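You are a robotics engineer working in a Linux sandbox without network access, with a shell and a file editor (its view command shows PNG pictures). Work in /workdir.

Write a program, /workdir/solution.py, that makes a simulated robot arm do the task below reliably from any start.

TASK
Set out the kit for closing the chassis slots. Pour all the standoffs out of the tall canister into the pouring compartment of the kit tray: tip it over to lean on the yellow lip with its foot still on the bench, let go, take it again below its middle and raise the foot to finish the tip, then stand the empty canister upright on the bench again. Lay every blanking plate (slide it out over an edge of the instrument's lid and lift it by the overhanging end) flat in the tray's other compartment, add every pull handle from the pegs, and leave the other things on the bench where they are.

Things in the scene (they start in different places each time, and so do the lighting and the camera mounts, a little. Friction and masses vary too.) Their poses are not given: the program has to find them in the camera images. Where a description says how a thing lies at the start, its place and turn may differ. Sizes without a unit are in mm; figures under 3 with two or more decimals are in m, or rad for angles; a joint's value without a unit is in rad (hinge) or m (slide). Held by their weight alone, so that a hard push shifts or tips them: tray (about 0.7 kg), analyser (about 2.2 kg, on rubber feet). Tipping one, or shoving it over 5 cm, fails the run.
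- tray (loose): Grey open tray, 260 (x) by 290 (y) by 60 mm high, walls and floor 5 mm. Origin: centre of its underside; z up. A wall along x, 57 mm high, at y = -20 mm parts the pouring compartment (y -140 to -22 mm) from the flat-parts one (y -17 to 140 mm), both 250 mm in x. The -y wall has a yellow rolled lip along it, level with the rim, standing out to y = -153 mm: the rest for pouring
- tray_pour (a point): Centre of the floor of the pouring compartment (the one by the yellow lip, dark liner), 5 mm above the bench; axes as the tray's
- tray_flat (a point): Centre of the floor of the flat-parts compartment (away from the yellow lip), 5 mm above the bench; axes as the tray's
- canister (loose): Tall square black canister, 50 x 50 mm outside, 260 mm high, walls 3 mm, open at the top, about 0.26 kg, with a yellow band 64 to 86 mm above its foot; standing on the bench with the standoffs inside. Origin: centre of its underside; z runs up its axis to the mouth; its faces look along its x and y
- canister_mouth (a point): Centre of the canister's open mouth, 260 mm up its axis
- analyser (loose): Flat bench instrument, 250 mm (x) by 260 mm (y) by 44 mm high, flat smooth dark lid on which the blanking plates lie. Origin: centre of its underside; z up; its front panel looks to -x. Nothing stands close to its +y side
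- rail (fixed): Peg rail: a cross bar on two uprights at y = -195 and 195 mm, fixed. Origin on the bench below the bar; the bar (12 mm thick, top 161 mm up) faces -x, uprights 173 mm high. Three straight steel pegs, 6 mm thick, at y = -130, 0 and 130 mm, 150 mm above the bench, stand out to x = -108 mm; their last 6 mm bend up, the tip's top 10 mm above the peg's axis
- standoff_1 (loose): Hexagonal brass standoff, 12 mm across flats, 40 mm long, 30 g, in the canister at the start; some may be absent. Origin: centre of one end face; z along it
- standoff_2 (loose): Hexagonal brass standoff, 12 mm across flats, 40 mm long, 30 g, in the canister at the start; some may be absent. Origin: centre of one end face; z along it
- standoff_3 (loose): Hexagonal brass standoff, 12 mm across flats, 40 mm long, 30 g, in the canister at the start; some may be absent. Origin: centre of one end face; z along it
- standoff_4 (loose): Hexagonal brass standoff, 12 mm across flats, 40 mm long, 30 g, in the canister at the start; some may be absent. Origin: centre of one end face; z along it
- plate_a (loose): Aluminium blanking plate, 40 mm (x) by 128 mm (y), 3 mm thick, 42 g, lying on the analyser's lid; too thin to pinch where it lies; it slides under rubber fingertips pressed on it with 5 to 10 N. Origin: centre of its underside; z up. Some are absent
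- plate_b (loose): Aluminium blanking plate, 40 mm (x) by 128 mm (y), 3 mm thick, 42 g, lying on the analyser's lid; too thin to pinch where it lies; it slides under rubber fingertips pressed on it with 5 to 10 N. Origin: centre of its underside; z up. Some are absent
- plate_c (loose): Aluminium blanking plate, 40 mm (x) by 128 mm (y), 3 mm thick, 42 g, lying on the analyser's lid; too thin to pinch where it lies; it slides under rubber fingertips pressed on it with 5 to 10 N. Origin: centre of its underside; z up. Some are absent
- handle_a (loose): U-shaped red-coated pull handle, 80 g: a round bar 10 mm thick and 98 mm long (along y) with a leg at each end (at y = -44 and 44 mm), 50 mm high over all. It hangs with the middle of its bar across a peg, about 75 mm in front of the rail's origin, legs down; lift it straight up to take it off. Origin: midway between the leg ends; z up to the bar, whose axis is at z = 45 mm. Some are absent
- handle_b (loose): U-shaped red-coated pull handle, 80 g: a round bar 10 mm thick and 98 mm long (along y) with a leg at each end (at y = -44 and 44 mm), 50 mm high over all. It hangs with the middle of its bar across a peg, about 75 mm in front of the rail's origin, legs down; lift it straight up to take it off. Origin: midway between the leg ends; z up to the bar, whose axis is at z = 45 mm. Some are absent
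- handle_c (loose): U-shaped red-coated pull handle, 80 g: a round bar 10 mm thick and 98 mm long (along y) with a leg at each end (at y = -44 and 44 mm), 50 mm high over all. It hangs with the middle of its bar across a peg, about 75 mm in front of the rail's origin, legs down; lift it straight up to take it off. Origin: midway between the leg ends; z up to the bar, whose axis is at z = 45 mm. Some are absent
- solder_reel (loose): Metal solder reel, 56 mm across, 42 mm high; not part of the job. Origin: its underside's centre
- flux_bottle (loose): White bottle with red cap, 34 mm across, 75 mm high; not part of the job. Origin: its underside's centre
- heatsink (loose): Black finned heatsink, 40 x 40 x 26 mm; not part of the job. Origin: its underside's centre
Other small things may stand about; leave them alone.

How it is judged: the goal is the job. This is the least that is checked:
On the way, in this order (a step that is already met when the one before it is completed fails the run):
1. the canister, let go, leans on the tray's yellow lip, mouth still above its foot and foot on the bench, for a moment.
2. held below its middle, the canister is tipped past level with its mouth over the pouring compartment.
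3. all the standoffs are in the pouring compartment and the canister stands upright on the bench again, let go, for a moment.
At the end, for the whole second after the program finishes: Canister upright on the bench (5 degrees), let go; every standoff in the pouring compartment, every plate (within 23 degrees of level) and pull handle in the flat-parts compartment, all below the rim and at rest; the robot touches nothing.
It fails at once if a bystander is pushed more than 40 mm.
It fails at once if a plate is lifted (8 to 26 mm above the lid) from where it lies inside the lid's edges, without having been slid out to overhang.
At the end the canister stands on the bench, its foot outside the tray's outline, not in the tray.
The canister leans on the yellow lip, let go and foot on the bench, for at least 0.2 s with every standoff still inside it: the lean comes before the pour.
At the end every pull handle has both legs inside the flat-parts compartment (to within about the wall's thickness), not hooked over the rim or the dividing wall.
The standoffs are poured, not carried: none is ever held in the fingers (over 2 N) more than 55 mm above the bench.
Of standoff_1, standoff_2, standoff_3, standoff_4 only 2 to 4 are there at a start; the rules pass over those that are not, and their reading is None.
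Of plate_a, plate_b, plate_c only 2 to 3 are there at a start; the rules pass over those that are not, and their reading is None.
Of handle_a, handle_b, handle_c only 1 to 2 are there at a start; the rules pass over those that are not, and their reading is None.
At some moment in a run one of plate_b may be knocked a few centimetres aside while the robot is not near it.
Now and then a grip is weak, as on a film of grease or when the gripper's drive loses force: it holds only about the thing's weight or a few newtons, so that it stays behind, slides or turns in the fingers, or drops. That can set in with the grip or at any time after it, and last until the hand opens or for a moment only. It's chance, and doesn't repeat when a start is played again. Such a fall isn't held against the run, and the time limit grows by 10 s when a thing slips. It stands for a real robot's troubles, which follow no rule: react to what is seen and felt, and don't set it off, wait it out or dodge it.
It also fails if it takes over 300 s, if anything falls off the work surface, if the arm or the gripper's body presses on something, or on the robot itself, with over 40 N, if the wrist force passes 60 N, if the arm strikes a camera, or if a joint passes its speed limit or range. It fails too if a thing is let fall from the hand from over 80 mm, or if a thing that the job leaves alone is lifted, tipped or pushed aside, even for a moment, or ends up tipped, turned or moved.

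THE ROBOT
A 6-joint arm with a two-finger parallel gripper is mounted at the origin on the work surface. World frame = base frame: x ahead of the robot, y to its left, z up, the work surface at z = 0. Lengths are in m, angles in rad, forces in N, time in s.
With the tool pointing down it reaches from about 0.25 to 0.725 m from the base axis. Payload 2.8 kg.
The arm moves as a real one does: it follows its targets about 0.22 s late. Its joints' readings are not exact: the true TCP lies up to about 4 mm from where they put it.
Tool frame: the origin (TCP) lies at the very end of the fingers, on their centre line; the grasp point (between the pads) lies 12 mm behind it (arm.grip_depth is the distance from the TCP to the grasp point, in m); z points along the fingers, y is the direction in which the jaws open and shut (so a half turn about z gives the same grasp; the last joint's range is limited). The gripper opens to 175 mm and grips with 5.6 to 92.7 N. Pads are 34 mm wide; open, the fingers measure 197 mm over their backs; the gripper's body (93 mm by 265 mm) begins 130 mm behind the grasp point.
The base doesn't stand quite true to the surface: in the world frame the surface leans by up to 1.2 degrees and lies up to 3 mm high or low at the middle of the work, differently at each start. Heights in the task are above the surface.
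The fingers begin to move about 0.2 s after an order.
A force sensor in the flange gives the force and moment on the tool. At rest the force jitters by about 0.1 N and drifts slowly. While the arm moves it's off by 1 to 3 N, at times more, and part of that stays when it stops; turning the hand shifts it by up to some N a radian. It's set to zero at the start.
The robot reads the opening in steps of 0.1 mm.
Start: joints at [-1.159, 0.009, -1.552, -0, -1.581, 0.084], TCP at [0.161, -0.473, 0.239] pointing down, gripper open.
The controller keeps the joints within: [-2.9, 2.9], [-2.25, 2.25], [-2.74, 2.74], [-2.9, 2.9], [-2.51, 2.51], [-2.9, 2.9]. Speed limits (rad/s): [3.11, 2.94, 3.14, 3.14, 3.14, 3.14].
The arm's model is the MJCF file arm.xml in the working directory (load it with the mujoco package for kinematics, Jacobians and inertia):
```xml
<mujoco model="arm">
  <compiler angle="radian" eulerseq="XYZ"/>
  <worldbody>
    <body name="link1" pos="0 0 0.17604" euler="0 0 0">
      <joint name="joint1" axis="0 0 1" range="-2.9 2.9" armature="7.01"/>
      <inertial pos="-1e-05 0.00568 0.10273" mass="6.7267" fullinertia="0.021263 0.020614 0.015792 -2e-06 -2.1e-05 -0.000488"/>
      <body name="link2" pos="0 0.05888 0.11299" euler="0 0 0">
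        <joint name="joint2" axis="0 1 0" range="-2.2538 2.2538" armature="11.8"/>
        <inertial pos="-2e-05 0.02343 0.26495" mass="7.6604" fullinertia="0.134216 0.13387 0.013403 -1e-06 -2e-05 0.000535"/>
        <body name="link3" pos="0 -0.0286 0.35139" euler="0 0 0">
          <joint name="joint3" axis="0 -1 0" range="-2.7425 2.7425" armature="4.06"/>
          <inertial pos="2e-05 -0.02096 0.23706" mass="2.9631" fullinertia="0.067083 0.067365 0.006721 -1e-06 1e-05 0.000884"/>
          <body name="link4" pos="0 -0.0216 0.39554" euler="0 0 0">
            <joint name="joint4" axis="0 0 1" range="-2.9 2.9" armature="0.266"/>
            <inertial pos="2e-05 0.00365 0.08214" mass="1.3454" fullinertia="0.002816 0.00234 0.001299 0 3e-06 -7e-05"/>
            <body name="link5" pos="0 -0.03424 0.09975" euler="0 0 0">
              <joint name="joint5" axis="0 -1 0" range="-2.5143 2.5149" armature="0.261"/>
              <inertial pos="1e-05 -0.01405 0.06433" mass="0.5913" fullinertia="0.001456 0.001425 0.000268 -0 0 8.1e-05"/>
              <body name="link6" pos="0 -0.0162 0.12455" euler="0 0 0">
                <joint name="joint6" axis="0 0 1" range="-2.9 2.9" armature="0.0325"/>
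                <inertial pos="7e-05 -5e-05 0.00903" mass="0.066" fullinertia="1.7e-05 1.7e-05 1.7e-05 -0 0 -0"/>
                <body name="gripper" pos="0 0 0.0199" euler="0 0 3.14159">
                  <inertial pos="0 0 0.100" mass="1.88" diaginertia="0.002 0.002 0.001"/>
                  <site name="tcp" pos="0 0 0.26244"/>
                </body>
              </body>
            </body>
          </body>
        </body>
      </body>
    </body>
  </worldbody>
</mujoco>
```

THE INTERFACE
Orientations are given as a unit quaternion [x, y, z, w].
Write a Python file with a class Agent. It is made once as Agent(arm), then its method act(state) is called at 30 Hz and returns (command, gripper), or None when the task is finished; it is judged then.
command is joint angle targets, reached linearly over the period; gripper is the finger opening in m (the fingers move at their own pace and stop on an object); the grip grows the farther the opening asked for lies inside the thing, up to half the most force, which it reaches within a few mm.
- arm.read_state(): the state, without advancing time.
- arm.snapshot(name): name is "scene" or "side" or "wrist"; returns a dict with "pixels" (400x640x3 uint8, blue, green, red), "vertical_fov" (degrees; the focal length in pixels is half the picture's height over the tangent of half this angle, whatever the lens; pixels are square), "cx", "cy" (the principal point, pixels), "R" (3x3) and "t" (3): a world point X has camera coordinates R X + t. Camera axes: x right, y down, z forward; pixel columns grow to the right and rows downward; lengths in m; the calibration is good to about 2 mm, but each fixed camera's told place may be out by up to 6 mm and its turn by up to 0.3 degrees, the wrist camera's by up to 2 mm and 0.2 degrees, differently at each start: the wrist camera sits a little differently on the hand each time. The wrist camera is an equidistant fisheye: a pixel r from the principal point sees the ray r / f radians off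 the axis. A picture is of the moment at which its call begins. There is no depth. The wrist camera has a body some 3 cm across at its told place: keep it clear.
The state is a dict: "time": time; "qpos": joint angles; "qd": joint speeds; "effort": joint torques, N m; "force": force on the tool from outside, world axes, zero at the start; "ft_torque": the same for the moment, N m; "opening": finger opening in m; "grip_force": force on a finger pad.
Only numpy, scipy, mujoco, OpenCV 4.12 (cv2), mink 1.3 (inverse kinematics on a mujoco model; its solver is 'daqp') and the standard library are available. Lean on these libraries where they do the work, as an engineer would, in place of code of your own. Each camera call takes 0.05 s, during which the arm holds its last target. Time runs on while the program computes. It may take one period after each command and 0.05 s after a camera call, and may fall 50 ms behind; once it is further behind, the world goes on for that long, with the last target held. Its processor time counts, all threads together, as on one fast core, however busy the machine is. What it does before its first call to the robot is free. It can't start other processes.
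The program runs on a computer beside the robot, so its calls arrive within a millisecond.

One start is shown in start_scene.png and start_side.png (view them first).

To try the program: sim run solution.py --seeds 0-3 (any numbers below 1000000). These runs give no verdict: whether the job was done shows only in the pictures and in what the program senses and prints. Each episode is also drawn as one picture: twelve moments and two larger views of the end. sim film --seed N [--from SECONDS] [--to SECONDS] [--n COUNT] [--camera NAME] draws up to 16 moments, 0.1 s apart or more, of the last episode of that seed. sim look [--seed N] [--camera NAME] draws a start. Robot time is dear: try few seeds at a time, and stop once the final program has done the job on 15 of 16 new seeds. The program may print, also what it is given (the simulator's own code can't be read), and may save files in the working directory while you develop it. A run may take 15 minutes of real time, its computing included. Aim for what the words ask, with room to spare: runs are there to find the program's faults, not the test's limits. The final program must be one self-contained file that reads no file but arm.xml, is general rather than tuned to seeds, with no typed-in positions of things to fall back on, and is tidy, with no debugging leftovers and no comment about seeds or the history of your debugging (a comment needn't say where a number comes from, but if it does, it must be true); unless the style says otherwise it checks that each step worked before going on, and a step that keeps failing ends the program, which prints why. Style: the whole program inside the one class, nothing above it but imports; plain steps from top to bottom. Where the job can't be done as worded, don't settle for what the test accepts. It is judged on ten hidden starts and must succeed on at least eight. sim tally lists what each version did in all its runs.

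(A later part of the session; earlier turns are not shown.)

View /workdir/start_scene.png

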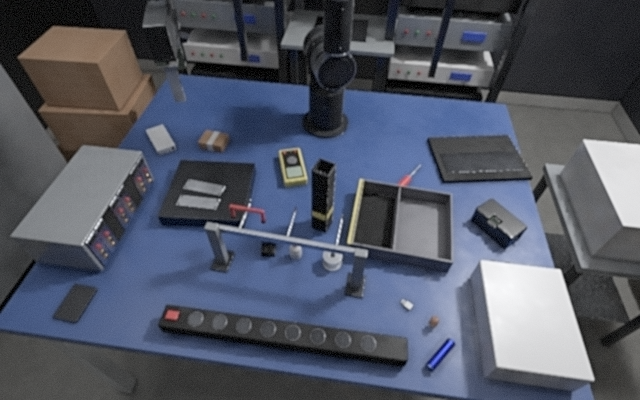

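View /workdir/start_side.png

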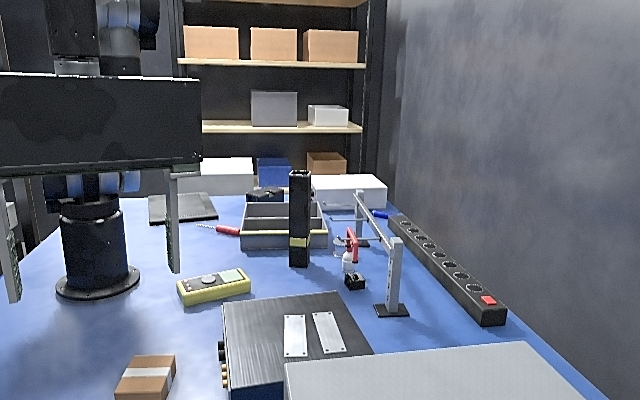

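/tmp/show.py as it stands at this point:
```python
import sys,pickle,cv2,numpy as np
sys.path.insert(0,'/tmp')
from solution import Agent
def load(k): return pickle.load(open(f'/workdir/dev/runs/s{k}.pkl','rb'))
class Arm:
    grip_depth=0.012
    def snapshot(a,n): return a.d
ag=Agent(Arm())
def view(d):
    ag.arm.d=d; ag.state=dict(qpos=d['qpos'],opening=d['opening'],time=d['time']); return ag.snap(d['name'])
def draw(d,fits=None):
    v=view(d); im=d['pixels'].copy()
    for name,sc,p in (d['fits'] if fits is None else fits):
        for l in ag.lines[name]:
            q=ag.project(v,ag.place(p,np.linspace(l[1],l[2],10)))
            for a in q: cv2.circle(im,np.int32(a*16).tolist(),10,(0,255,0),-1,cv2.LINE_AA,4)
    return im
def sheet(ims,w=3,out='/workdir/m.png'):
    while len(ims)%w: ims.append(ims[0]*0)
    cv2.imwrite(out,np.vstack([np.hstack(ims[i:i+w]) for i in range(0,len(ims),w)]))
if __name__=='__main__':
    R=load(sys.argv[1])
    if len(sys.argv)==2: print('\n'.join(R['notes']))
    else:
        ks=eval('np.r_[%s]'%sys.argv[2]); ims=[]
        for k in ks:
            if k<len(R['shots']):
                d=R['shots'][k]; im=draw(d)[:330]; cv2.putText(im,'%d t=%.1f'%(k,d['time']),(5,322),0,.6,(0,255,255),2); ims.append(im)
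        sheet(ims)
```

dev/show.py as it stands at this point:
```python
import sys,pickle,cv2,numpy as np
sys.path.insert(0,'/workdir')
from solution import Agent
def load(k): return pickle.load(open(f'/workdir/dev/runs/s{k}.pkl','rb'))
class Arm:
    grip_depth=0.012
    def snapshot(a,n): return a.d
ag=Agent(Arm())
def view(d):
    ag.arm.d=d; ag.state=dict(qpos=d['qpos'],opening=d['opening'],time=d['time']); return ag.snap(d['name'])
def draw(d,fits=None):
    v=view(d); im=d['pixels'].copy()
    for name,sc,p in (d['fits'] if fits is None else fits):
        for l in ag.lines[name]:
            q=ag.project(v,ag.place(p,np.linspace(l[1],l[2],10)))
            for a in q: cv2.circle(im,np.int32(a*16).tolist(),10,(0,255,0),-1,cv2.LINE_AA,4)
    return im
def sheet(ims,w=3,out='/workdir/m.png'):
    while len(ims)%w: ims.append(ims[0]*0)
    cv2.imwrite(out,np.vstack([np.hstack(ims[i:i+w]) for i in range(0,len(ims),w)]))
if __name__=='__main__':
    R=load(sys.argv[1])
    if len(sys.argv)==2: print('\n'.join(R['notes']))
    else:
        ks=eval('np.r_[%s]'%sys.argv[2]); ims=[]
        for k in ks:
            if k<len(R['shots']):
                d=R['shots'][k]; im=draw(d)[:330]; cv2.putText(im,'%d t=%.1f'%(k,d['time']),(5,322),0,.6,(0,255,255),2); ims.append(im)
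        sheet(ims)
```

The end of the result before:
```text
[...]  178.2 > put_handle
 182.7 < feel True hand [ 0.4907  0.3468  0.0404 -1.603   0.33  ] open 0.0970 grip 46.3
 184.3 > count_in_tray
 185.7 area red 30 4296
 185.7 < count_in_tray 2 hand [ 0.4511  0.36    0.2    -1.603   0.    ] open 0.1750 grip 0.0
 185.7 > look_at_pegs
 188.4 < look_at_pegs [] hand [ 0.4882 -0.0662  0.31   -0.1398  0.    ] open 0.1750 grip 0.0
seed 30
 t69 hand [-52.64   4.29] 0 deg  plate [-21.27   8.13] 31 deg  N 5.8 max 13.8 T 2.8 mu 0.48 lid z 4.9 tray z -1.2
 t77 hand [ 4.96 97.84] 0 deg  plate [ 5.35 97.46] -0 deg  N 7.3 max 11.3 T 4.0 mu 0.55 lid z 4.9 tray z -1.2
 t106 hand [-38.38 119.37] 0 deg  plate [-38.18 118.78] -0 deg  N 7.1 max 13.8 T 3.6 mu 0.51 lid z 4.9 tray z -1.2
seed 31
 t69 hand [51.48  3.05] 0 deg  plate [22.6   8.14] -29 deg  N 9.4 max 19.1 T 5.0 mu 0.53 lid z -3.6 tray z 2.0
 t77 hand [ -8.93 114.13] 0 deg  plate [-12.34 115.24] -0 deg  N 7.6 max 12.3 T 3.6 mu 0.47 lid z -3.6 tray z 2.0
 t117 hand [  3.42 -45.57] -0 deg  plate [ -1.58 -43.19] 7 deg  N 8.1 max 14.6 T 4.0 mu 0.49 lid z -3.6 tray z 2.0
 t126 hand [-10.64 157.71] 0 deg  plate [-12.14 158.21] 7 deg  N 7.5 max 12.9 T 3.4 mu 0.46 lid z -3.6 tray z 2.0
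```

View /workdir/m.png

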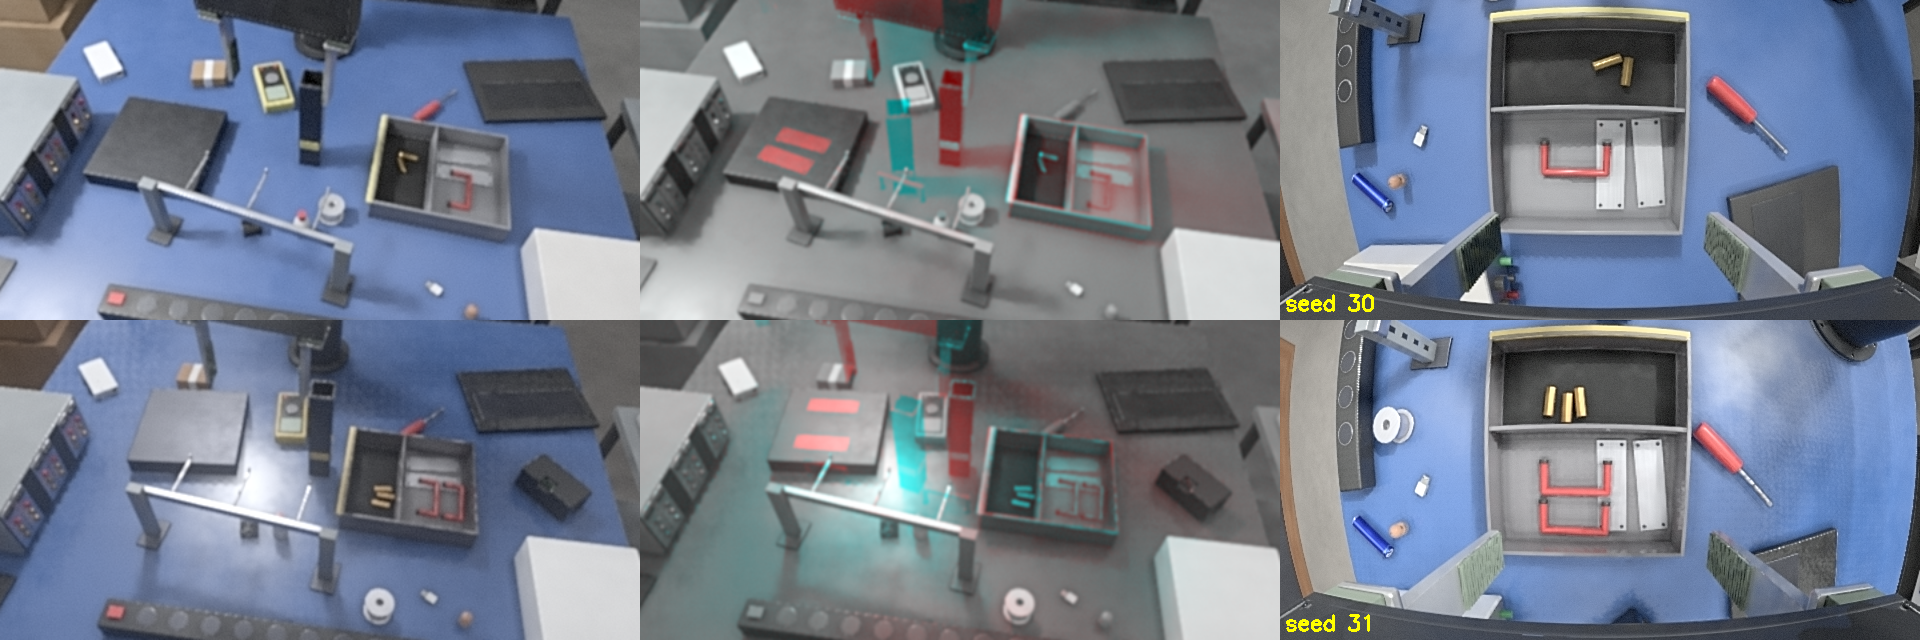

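```bash
cd /workdir; md5sum solution.py; sim run solution.py --seeds 100-103
```

```text
bf8159499a437706771649394516eb09  solution.py
seed 100: ran (164.04 s, 3.99 s of it while the program computed)
  peaks (forces smoothed over 0.04 s; joint_speed as a share of its limit): {'wrist_N': 24.26, 'joint_speed': 0.73}
  printed:
    The kit is set out.
seed 101: ran (203.36 s, 4.58 s of it while the program computed)
  peaks (forces smoothed over 0.04 s; joint_speed as a share of its limit): {'wrist_N': 15.95, 'joint_speed': 0.73}
  printed:
    45 s: the load slipped out of the fingers
    The kit is set out.
seed 102: ran (144.12 s, 3.64 s of it while the program computed)
  peaks (forces smoothed over 0.04 s; joint_speed as a share of its limit): {'wrist_N': 19.31, 'joint_speed': 0.73}
  printed:
    59 s: the canister slid down in the fingers
    The kit is set out.
seed 103: ran (164.32 s, 4.1 s of it while the program computed)
  peaks (forces smoothed over 0.04 s; joint_speed as a share of its limit): {'wrist_N': 14.0, 'joint_speed': 0.73}
  printed:
    99 s: the load slipped out of the fingers
    The kit is set out.
seed 100 drawn, picture: /workdir/pics/film_42_100.png
seed 101 drawn, picture: /workdir/pics/film_42_101.png
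seed 102 drawn, picture: /workdir/pics/film_42_102.png
seed 103 drawn, picture: /workdir/pics/film_42_103.png
4 run
```

View /workdir/pics/film_42_100.png

View /workdir/pics/film_42_101.png

View /workdir/pics/film_42_102.png

View /workdir/pics/film_42_103.png

```bash
cd /workdir; sim tally | tail -3
```

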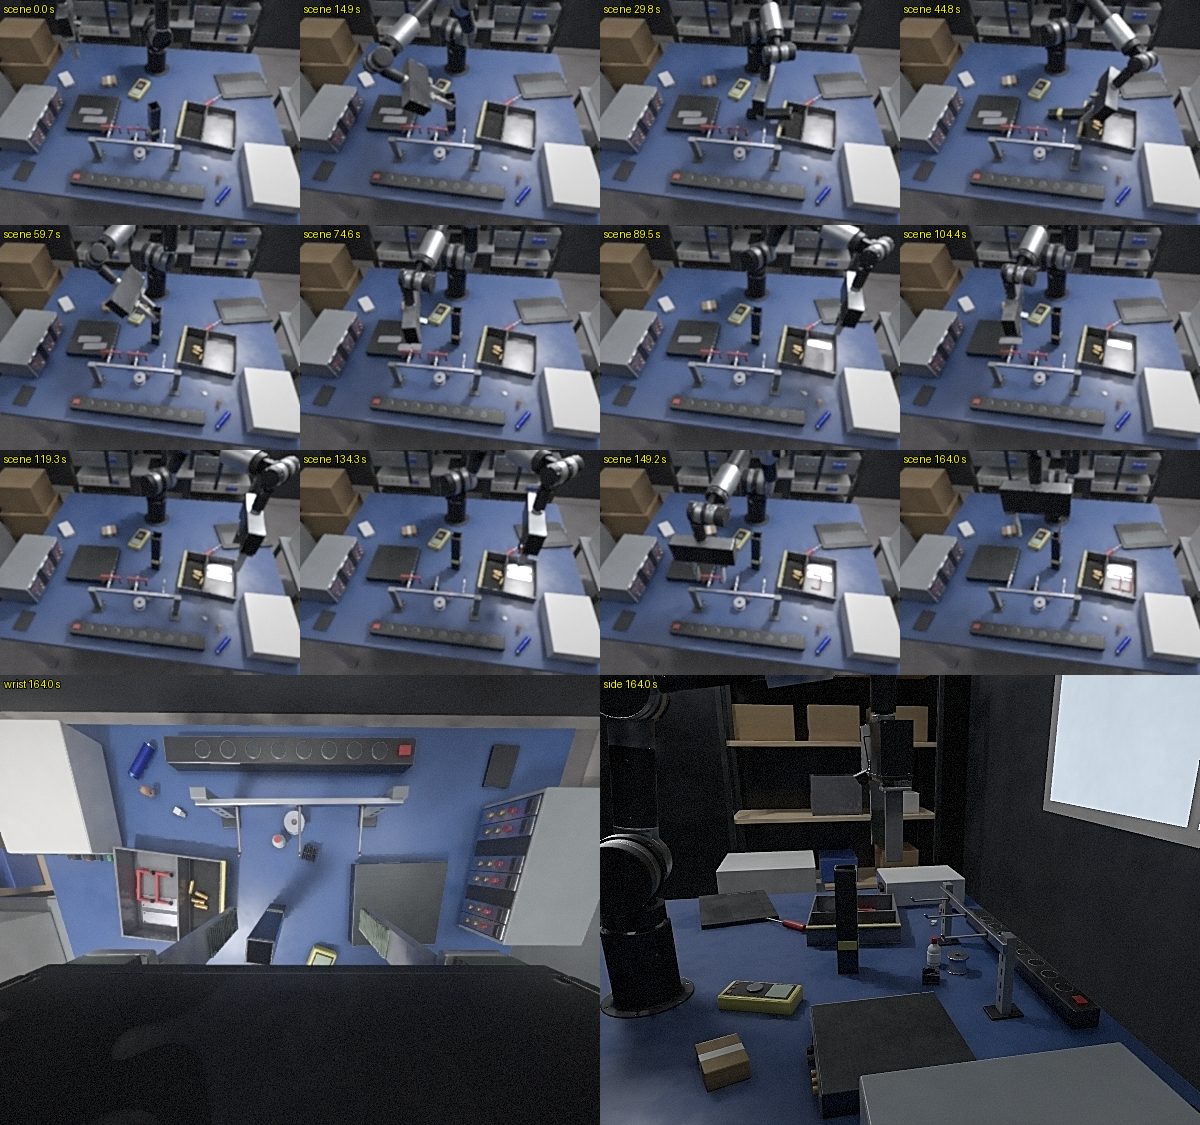

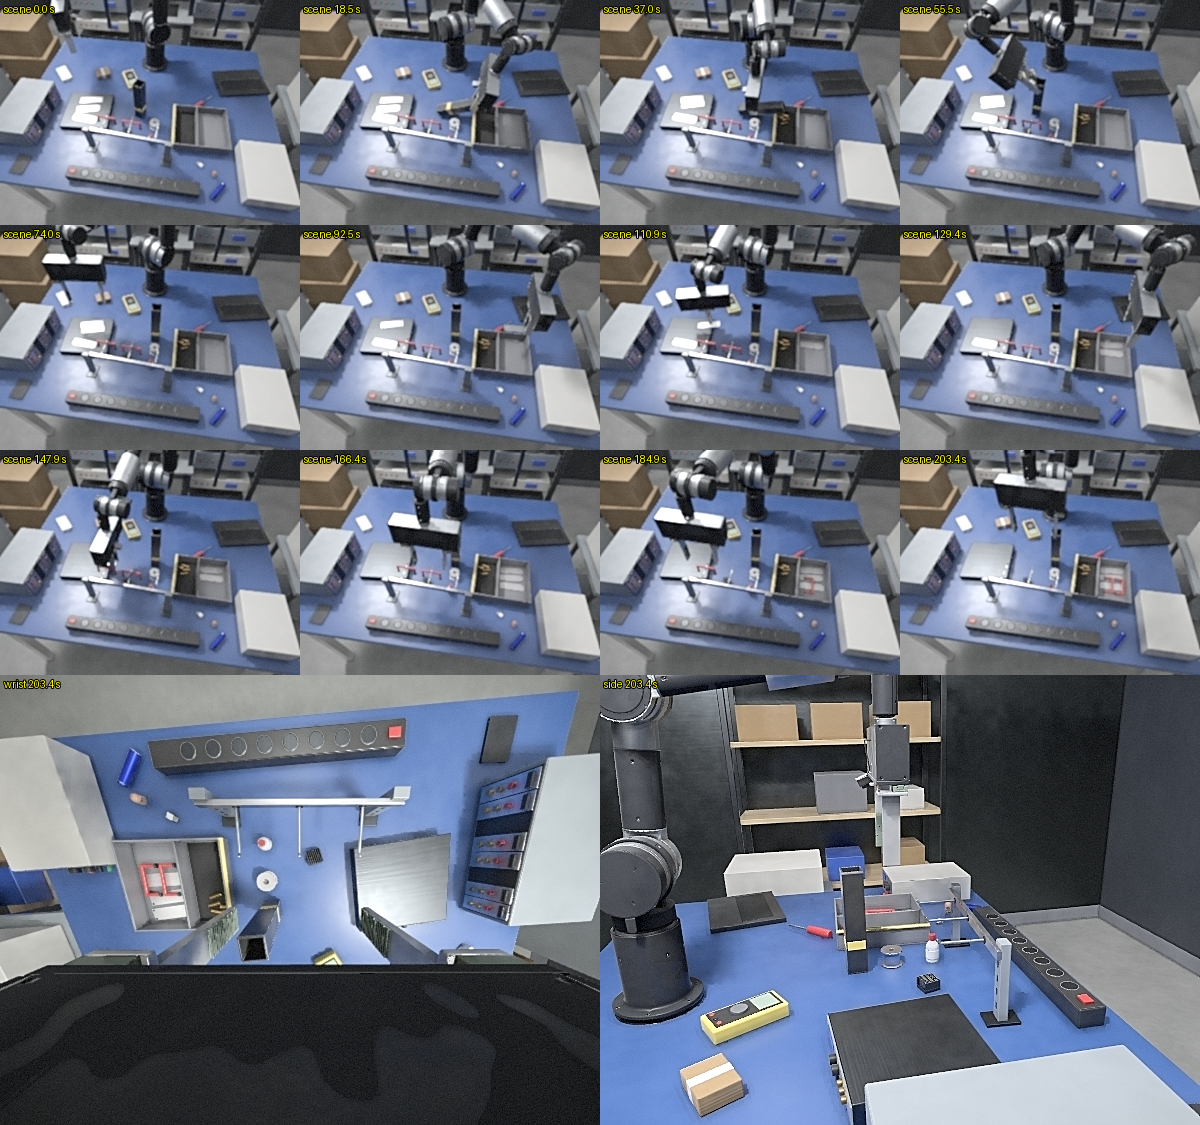

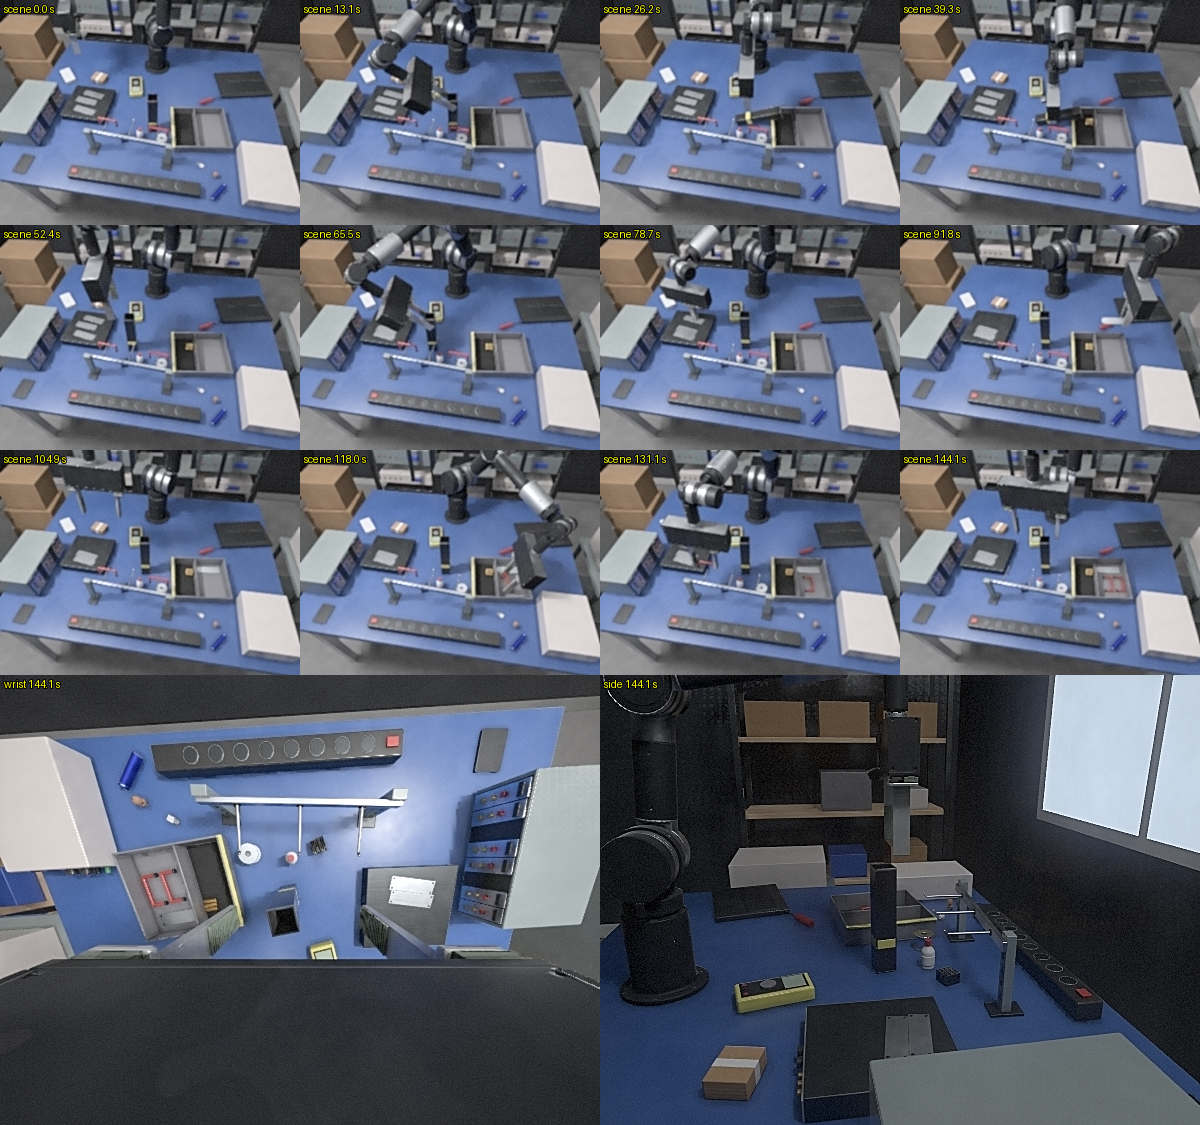

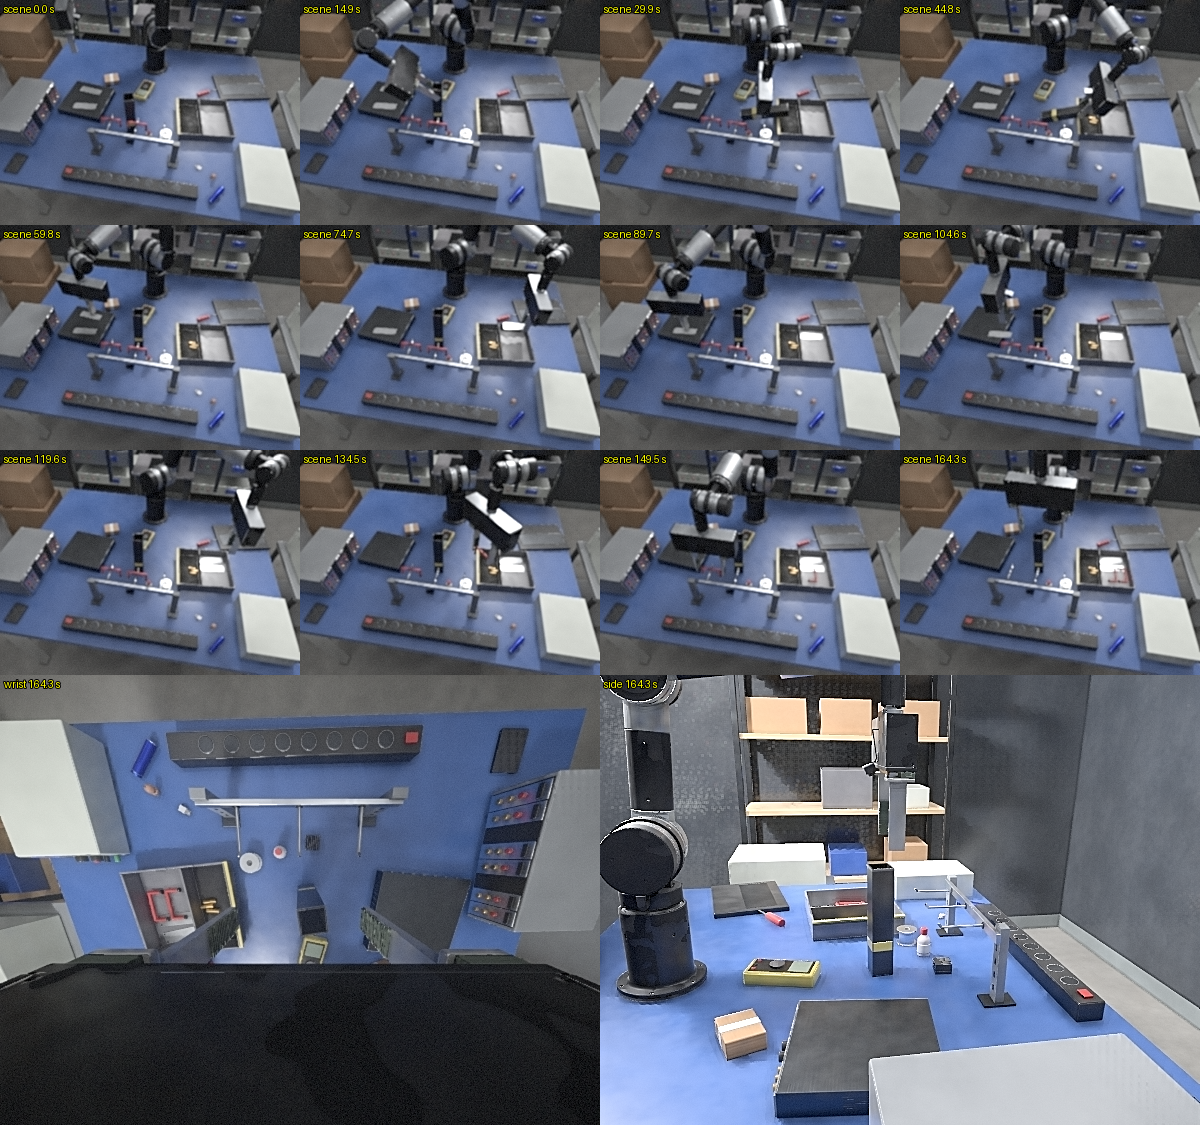

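```text
version 10, dev/dbg.py: 4 runs, on seeds 3,10,20-21; peak wrist force 17 N, highest fall 142 mm, largest shift of a thing to be left alone 2 mm
version 11, dev/dbg.py: 2 runs, on seeds 30-31; peak wrist force 20 N, highest fall 51 mm, largest shift of a thing to be left alone 0 mm
version 12, solution.py as it stands: 4 runs, on seeds 100-103; peak wrist force 24 N, highest fall 38 mm, largest shift of a thing to be left alone 0 mm
```

```bash
cd /workdir; cat dev/off.py; python - <<'P'
import pickle,numpy as np,glob
np.set_printoptions(precision=2,suppress=True,linewidth=200)
for f in sorted(glob.glob('/workdir/dev/runs/s*.pkl')):
    R=pickle.load(open(f,'rb'))
    out=[]
    for i,s in enumerate(R['shots']):
        if s['time']>20 and any(x[0]=='lid' for x in s['fits']):
            out.append(f"{i}:"+str(np.array(sorted([x[1] for x in s['fits'] if x[0]=='plate'],reverse=True))))
    print(f[-7:],*out)
P
```

```bash
cd /workdir; sim film --seed 102 --from 72 --to 106 --n 12 --camera wrist
```

```text
import sys; sys.path.insert(0,'/workdir/dev')
from show import *
import time
np.set_printoptions(precision=3,suppress=True,linewidth=200)
ims=[]
for k in range(1,13):
    D=pickle.load(open(f'dev/d1/s{k}.pkl','rb')); seq=iter([D[0],D[2],D[3],D[4]])
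    a=Agent(Arm()); 
    def snap(c,a=a):
        d=next(seq); a.arm.d=d; a.tcp=lambda:d['T']; a.state=dict(opening=.175); return Agent.snap(a,c)
    a.snap=snap
    a.hand=np.array([0,-1,0,0,0.])
    for n in("rise","move","settle"): setattr(a,n,lambda *x,**k:iter(()))
    sc=[]
    def fit(*x,a=a,**k):
        r=Agent.fit(a,*x,**k); sc.append('%s %.2f'%(x[0][:3],r[0])); return r
    a.fit=fit
    t=time.process_time(); list(a.survey()); t1=time.process_time()
    spot,lean=a.choose_lane(); t2=time.process_time()
    c0=a.can.copy(); way,_=a.route(c0,spot,a.room("clutter","tray","lid","rail"),.055); a.can=spot; park=a.choose_parking(); a.can=c0
    print(k,sc,'lid',a.lid[:4],'%.1f %.1f'%(t1-t,t2-t1))
    im=np.dstack([a.footprints('tray','lid','rail')*120+a.footprints('canister')*135,a.clutter*255,a.clutter*255]).astype(np.uint8)
    px=lambda p:np.int32(((p[...,:2]-a.CORNER)/a.CELL)[...,::-1])
    cv2.polylines(im,[px(a.place(spot,[[-.025,-.025,0],[.025,-.025,0],[.025,.27,0],[-.025,.27,0]]))],True,(0,255,0))
    cv2.polylines(im,[px(np.array([way(u) for u in np.linspace(0,1,20)]))],False,(0,0,255))
    cv2.circle(im,px(park).tolist(),7,(255,0,255))
    ims.append(cv2.resize(im[::-1,::-1],None,fx=1.7,fy=1.7))
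sheet(ims)
/s1.pkl 10:[0.73 0.69 0.27 0.24 0.21] 13:[0.75 0.32 0.25 0.23 0.22] 18:[0.25 0.24 0.23 0.21 0.2 ] 28:[0.26 0.24 0.23 0.21 0.2 ]
s10.pkl 9:[0.62 0.59 0.31 0.31 0.27] 12:[0.79 0.24 0.23 0.19 0.19] 14:[0.77 0.24 0.21 0.21 0.21] 19:[0.26 0.26 0.25 0.19 0.19] 29:[0.27 0.26 0.26 0.2  0.19]
s11.pkl 9:[0.79 0.78 0.77 0.36 0.28] 14:[0.79 0.78 0.38 0.33 0.18] 19:[0.78 0.27 0.2  0.19 0.17] 24:[0.3  0.29 0.24 0.21 0.2 ]
s12.pkl 9:[0.79 0.78 0.75 0.38 0.37] 15:[0.75 0.71 0.38 0.36 0.25] 21:[0.74 0.38 0.34 0.32 0.22] 27:[0.3  0.29 0.25 0.24 0.23]
/s2.pkl 9:[0.78 0.77 0.38 0.34 0.31] 14:[0.76 0.35 0.31 0.26 0.25] 19:[0.3  0.25 0.24 0.23 0.21]
s20.pkl 9:[0.77 0.77 0.76 0.38 0.34] 14:[0.76 0.75 0.35 0.33 0.25] 19:[0.76 0.36 0.32 0.32 0.24] 24:[0.35 0.33 0.24 0.23 0.19]
s21.pkl 9:[0.77 0.69 0.66 0.4  0.38] 14:[0.77 0.76 0.43 0.29 0.27] 19:[0.76 0.42 0.38 0.34 0.27] 24:[0.45 0.34 0.32 0.27 0.27]
/s3.pkl 9:[0.77 0.74 0.42 0.28 0.26] 14:[0.74 0.42 0.29 0.28 0.27] 19:[0.3  0.27 0.27 0.24 0.22]
s30.pkl 9:[0.75 0.73 0.37 0.37 0.36] 10:[0.77 0.76 0.38 0.37 0.33] 15:[0.74 0.38 0.35 0.34 0.31] 20:[0.37 0.32 0.31 0.29 0.24]
s31.pkl 9:[0.77 0.77 0.42 0.26 0.18] 10:[0.77 0.75 0.28 0.28 0.24] 13:[0.78 0.74 0.33 0.28 0.26] 18:[0.78 0.32 0.29 0.28 0.26] 19:[0.77 0.33 0.31 0.29 0.28] 24:[0.34 0.3  0.29 0.29 0.28]
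/s4.pkl 9:[0.77 0.77 0.22 0.2  0.18] 15:[0.76 0.38 0.21 0.21 0.18] 21:[0.22 0.2  0.2  0.18 0.17]
/s5.pkl 16:[0.78 0.78 0.78 0.42 0.37] 21:[0.79 0.79 0.43 0.37] 26:[0.79 0.43] 31:[]
/s6.pkl 14:[0.82 0.81 0.81 0.26 0.26] 17:[0.8  0.8  0.78 0.31 0.24] 22:[0.8  0.8  0.27 0.24 0.23] 27:[0.8  0.3  0.27 0.23 0.23] 32:[0.33 0.27 0.24 0.23 0.21]
/s7.pkl 9:[0.81 0.65 0.65 0.29 0.27] 14:[0.66 0.65 0.27 0.25 0.25] 18:[0.78 0.25 0.24 0.23 0.23] 23:[0.25 0.22 0.19 0.18 0.18] 33:[0.26 0.24 0.2  0.2  0.14]
/s8.pkl 9:[0.81 0.8  0.4  0.33 0.23] 14:[0.78 0.4  0.36 0.23 0.2 ] 19:[0.39 0.35 0.27 0.25 0.22]
/s9.pkl 9:[0.78 0.74 0.73 0.41 0.33] 14:[0.74 0.73 0.33 0.29 0.25] 19:[0.78 0.25 0.24 0.23 0.22] 24:[0.27 0.23 0.21 0.21 0.21]
sx9.pkl
```

```text
picture: /workdir/pics/part_3_102.png
```

```bash
cd /workdir; cat dev/show.py | head -40; cat > dev/lids.py <<'P'
import sys; sys.path.insert(0,'/workdir/dev')
from show import *
ims=[]
for k,i in [(10,9),(7,9),(21,9),(21,24),(1,10),(5,26),(8,19),(30,20),(3,14),(31,9),(20,9),(12,9)]:
    R=pickle.load(open(f'dev/runs/s{k}.pkl','rb')); s=R['shots'][i]
    im=cv2.resize(s['pixels'][40:340,150:490],None,fx=1.4,fy=1.4); cv2.putText(im,f'{k}:{i}',(5,20),0,.7,(0,255,255),2); ims.append(im)
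cv2.imwrite('m.png',np.vstack([np.hstack(ims[j:j+4]) for j in (0,4,8)]))
P
python dev/lids.py
```

View /workdir/m.png

View /workdir/pics/part_3_102.png

```text
import sys,pickle,cv2,numpy as np
sys.path.insert(0,'/workdir')
from solution import Agent
def load(k): return pickle.load(open(f'/workdir/dev/runs/s{k}.pkl','rb'))
class Arm:
    grip_depth=0.012
    def snapshot(a,n): return a.d
ag=Agent(Arm())
def view(d):
    ag.arm.d=d; ag.state=dict(qpos=d['qpos'],opening=d['opening'],time=d['time']); return ag.snap(d['name'])
def draw(d,fits=None):
    v=view(d); im=d['pixels'].copy()
    for name,sc,p in (d['fits'] if fits is None else fits):
        for l in ag.lines[name]:
            q=ag.project(v,ag.place(p,np.linspace(l[1],l[2],10)))
            for a in q: cv2.circle(im,np.int32(a*16).tolist(),10,(0,255,0),-1,cv2.LINE_AA,4)
    return im
def sheet(ims,w=3,out='/workdir/m.png'):
    while len(ims)%w: ims.append(ims[0]*0)
    cv2.imwrite(out,np.vstack([np.hstack(ims[i:i+w]) for i in range(0,len(ims),w)]))
if __name__=='__main__':
    R=load(sys.argv[1])
    if len(sys.argv)==2: print('\n'.join(R['notes']))
    else:
        ks=eval('np.r_[%s]'%sys.argv[2]); ims=[]
        for k in ks:
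            if k<len(R['shots']):
                d=R['shots'][k]; im=draw(d)[:330]; cv2.putText(im,'%d t=%.1f'%(k,d['time']),(5,322),0,.6,(0,255,255),2); ims.append(im)
        sheet(ims)
```

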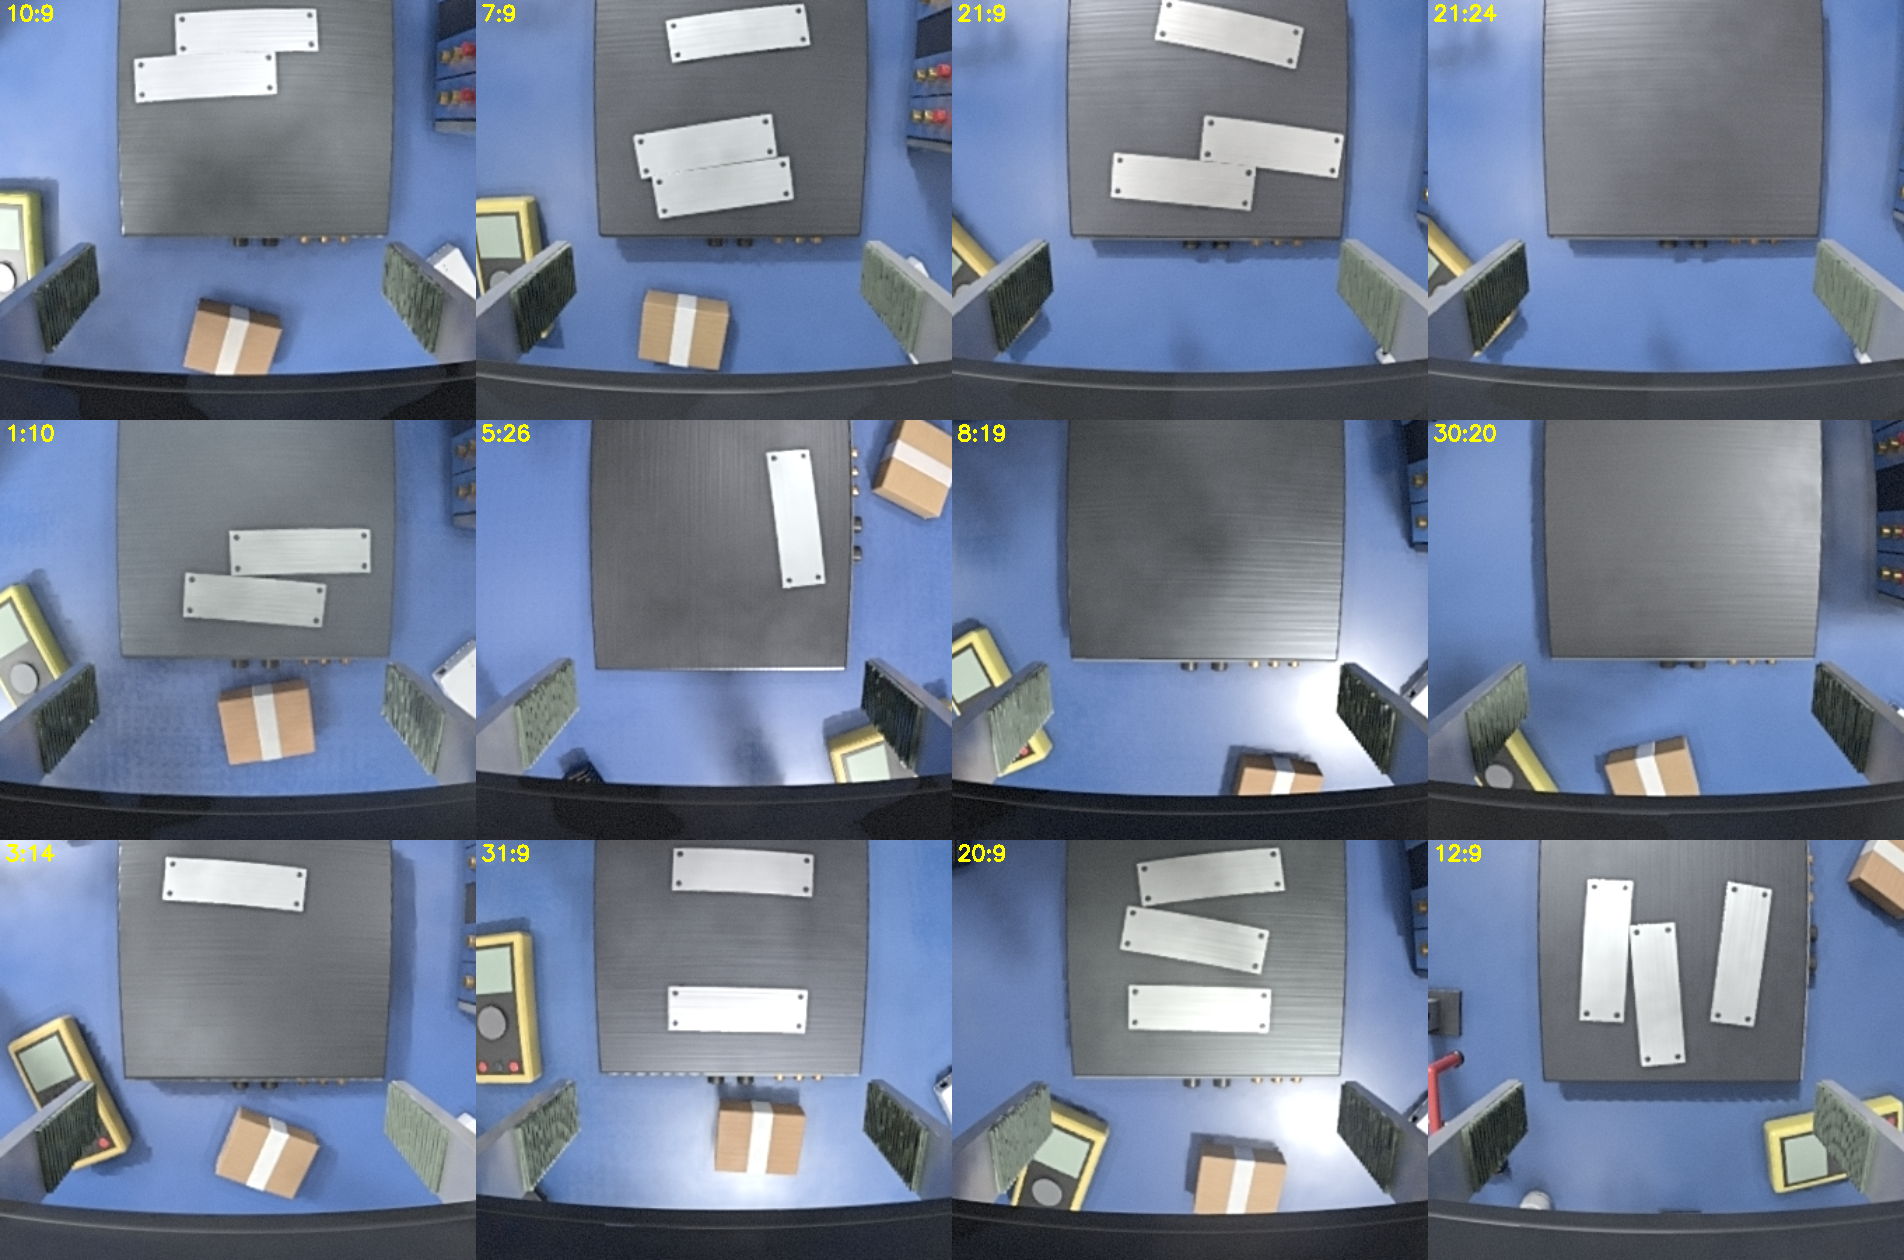

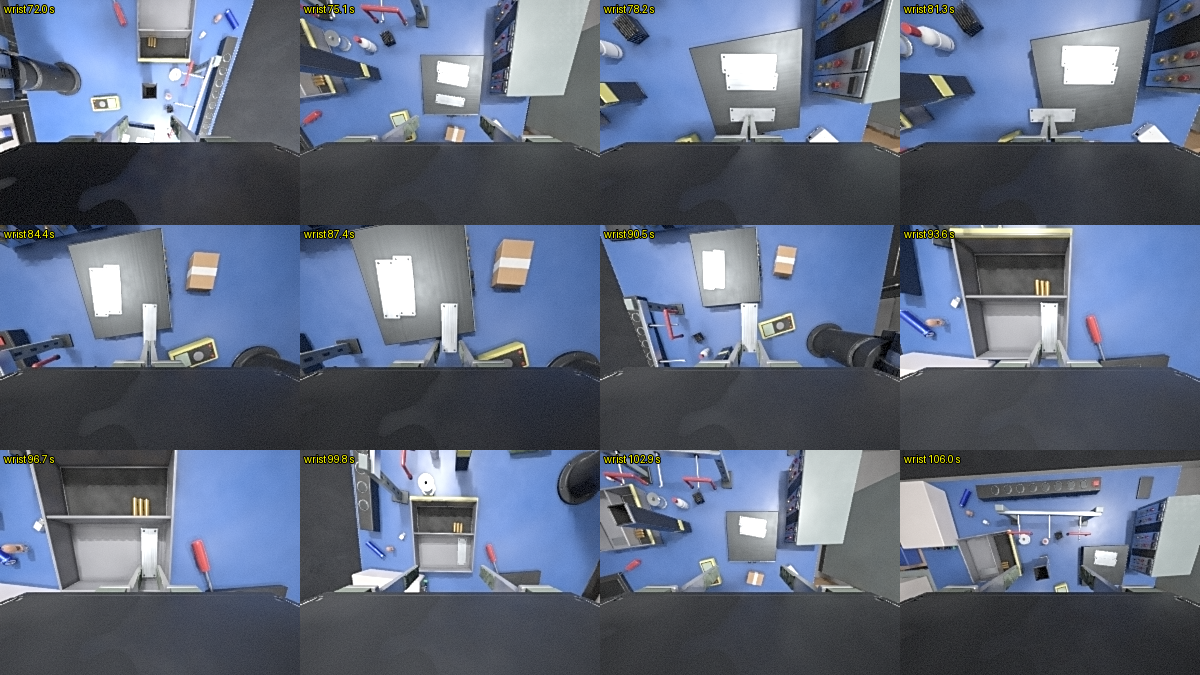

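```bash
cd /workdir; cat > dev/ends.py <<'P'
import sys,glob; sys.path.insert(0,'/workdir/dev')
from show import *
np.set_printoptions(precision=2,suppress=True,linewidth=200)
for i in range(4): ag.lines[i]=[ag.lines['plate'][i]]
ag.lines['ends']=ag.lines['plate'][1::2]
T=[];Fa=[]
for f in sorted(glob.glob('/workdir/dev/runs/s*.pkl')):
    R=pickle.load(open(f,'rb'))
    for i,s in enumerate(R['shots']):
        if s['time']>20 and any(x[0]=='lid' for x in s['fits']):
            v=view(s); lid=[x for x in s['fits'] if x[0]=='lid'][0][2]
            for n,sc,p in s['fits']:
                if n=='plate' and sc>.33:
                    e=ag.fit('ends',[v],p,[0,1e-3,0,0,0,0])[0]
                    sd=np.array([ag.fit(j,[v],p,[1e-5,0,0,0,0,0])[0] for j in range(4)])
                    (T if sc>.55 else Fa).append((round(e,2),round(sc,2),f[-7:],i,sd,ag.local(lid,p[:3])[:2]))
for r in sorted(T,key=lambda r:r[0])[:8]: print('T',*r)
for r in sorted(T,key=lambda r:r[1])[:8]: print('T',*r)
for r in sorted(Fa,key=lambda r:-r[0])[:12]: print('F',*r)
for r in sorted(Fa,key=lambda r:-r[1])[:12]: print('F',*r)
P
python dev/ends.py
```

```text
T 0.64 0.71 s12.pkl 15 [0.78 0.7  0.72 0.58] [0.06 0.01]
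T 0.67 0.74 /s3.pkl 14 [0.76 0.69 0.77 0.66] [0.06 0.02]
T 0.67 0.73 s30.pkl 9 [0.76 0.65 0.77 0.68] [ 0.06 -0.  ]
T 0.69 0.74 s12.pkl 21 [0.78 0.72 0.76 0.65] [0.06 0.01]
T 0.7 0.69 /s1.pkl 10 [0.66 0.71 0.72 0.69] [-0.07  0.  ]
T 0.7 0.74 /s3.pkl 9 [0.75 0.73 0.78 0.68] [0.06 0.02]
T 0.7 0.74 s30.pkl 15 [0.76 0.76 0.77 0.64] [ 0.06 -0.01]
T 0.71 0.75 s30.pkl 9 [0.78 0.7  0.78 0.71] [-0.    0.01]
T 0.73 0.59 s10.pkl 9 [0.25 0.77 0.79 0.69] [0.02 0.05]
T 0.76 0.62 s10.pkl 9 [0.8  0.74 0.31 0.77] [0.07 0.01]
T 0.8 0.65 /s7.pkl 9 [0.37 0.8  0.8  0.79] [-0.08  0.01]
T 0.78 0.65 /s7.pkl 9 [0.77 0.76 0.4  0.79] [-0.04  0.02]
T 0.78 0.65 /s7.pkl 14 [0.38 0.77 0.8  0.78] [-0.08  0.01]
T 0.76 0.66 s21.pkl 9 [0.47 0.79 0.76 0.74] [-0.07  0.02]
T 0.79 0.66 /s7.pkl 14 [0.79 0.79 0.41 0.78] [-0.04  0.02]
T 0.7 0.69 /s1.pkl 10 [0.66 0.71 0.72 0.69] [-0.07  0.  ]
F 0.42 0.36 /s8.pkl 14 [0.62 0.18 0.03 0.66] [-0.06 -0.11]
F 0.41 0.36 s20.pkl 19 [0.64 0.14 0.01 0.69] [-0.06 -0.1 ]
F 0.41 0.35 s20.pkl 24 [0.64 0.13 0.   0.68] [-0.06 -0.11]
F 0.41 0.35 /s8.pkl 19 [0.62 0.07 0.03 0.75] [-0.06 -0.11]
F 0.38 0.34 s21.pkl 24 [0.02 0.7  0.63 0.06] [0.06 0.11]
F 0.37 0.35 s20.pkl 14 [0.1  0.06 0.6  0.67] [-0.1  -0.06]
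F 0.37 0.42 s21.pkl 19 [0.67 0.67 0.22 0.06] [0.1  0.06]
F 0.37 0.45 s21.pkl 24 [0.68 0.68 0.29 0.05] [0.1  0.06]
F 0.36 0.43 s21.pkl 14 [0.69 0.67 0.23 0.05] [0.1  0.06]
F 0.36 0.34 s21.pkl 19 [0.03 0.69 0.62 0.04] [0.06 0.11]
F 0.36 0.38 s30.pkl 15 [0.75 0.67 0.04 0.04] [ 0.06 -0.11]
F 0.36 0.39 /s8.pkl 19 [0.2  0.08 0.6  0.65] [-0.1  -0.06]
F 0.37 0.45 s21.pkl 24 [0.68 0.68 0.29 0.05] [0.1  0.06]
F 0.36 0.43 s21.pkl 14 [0.69 0.67 0.23 0.05] [0.1  0.06]
F 0.22 0.43 /s5.pkl 21 [0.55 0.01 0.53 0.41] [-0.06 -0.06]
F 0.26 0.43 /s5.pkl 26 [0.51 0.03 0.52 0.46] [-0.07 -0.06]
F 0.37 0.42 s21.pkl 19 [0.67 0.67 0.22 0.06] [0.1  0.06]
F 0.22 0.42 /s3.pkl 9 [0.53 0.43 0.53 0.  ] [0.06 0.06]
F 0.21 0.42 /s3.pkl 14 [ 0.51  0.42  0.54 -0.  ] [0.06 0.06]
F 0.27 0.42 s31.pkl 9 [0.54 0.   0.46 0.52] [-0.06 -0.06]
F 0.21 0.42 /s5.pkl 16 [0.54 0.02 0.52 0.38] [-0.06 -0.06]
F 0.26 0.41 /s9.pkl 9 [ 0.51 -0.    0.46  0.53] [ 0.06 -0.07]
F 0.18 0.4 s21.pkl 9 [0.46 0.35 0.55 0.01] [-0.07  0.06]
F 0.28 0.4 /s8.pkl 9 [0.51 0.03 0.43 0.5 ] [-0.06 -0.06]
```

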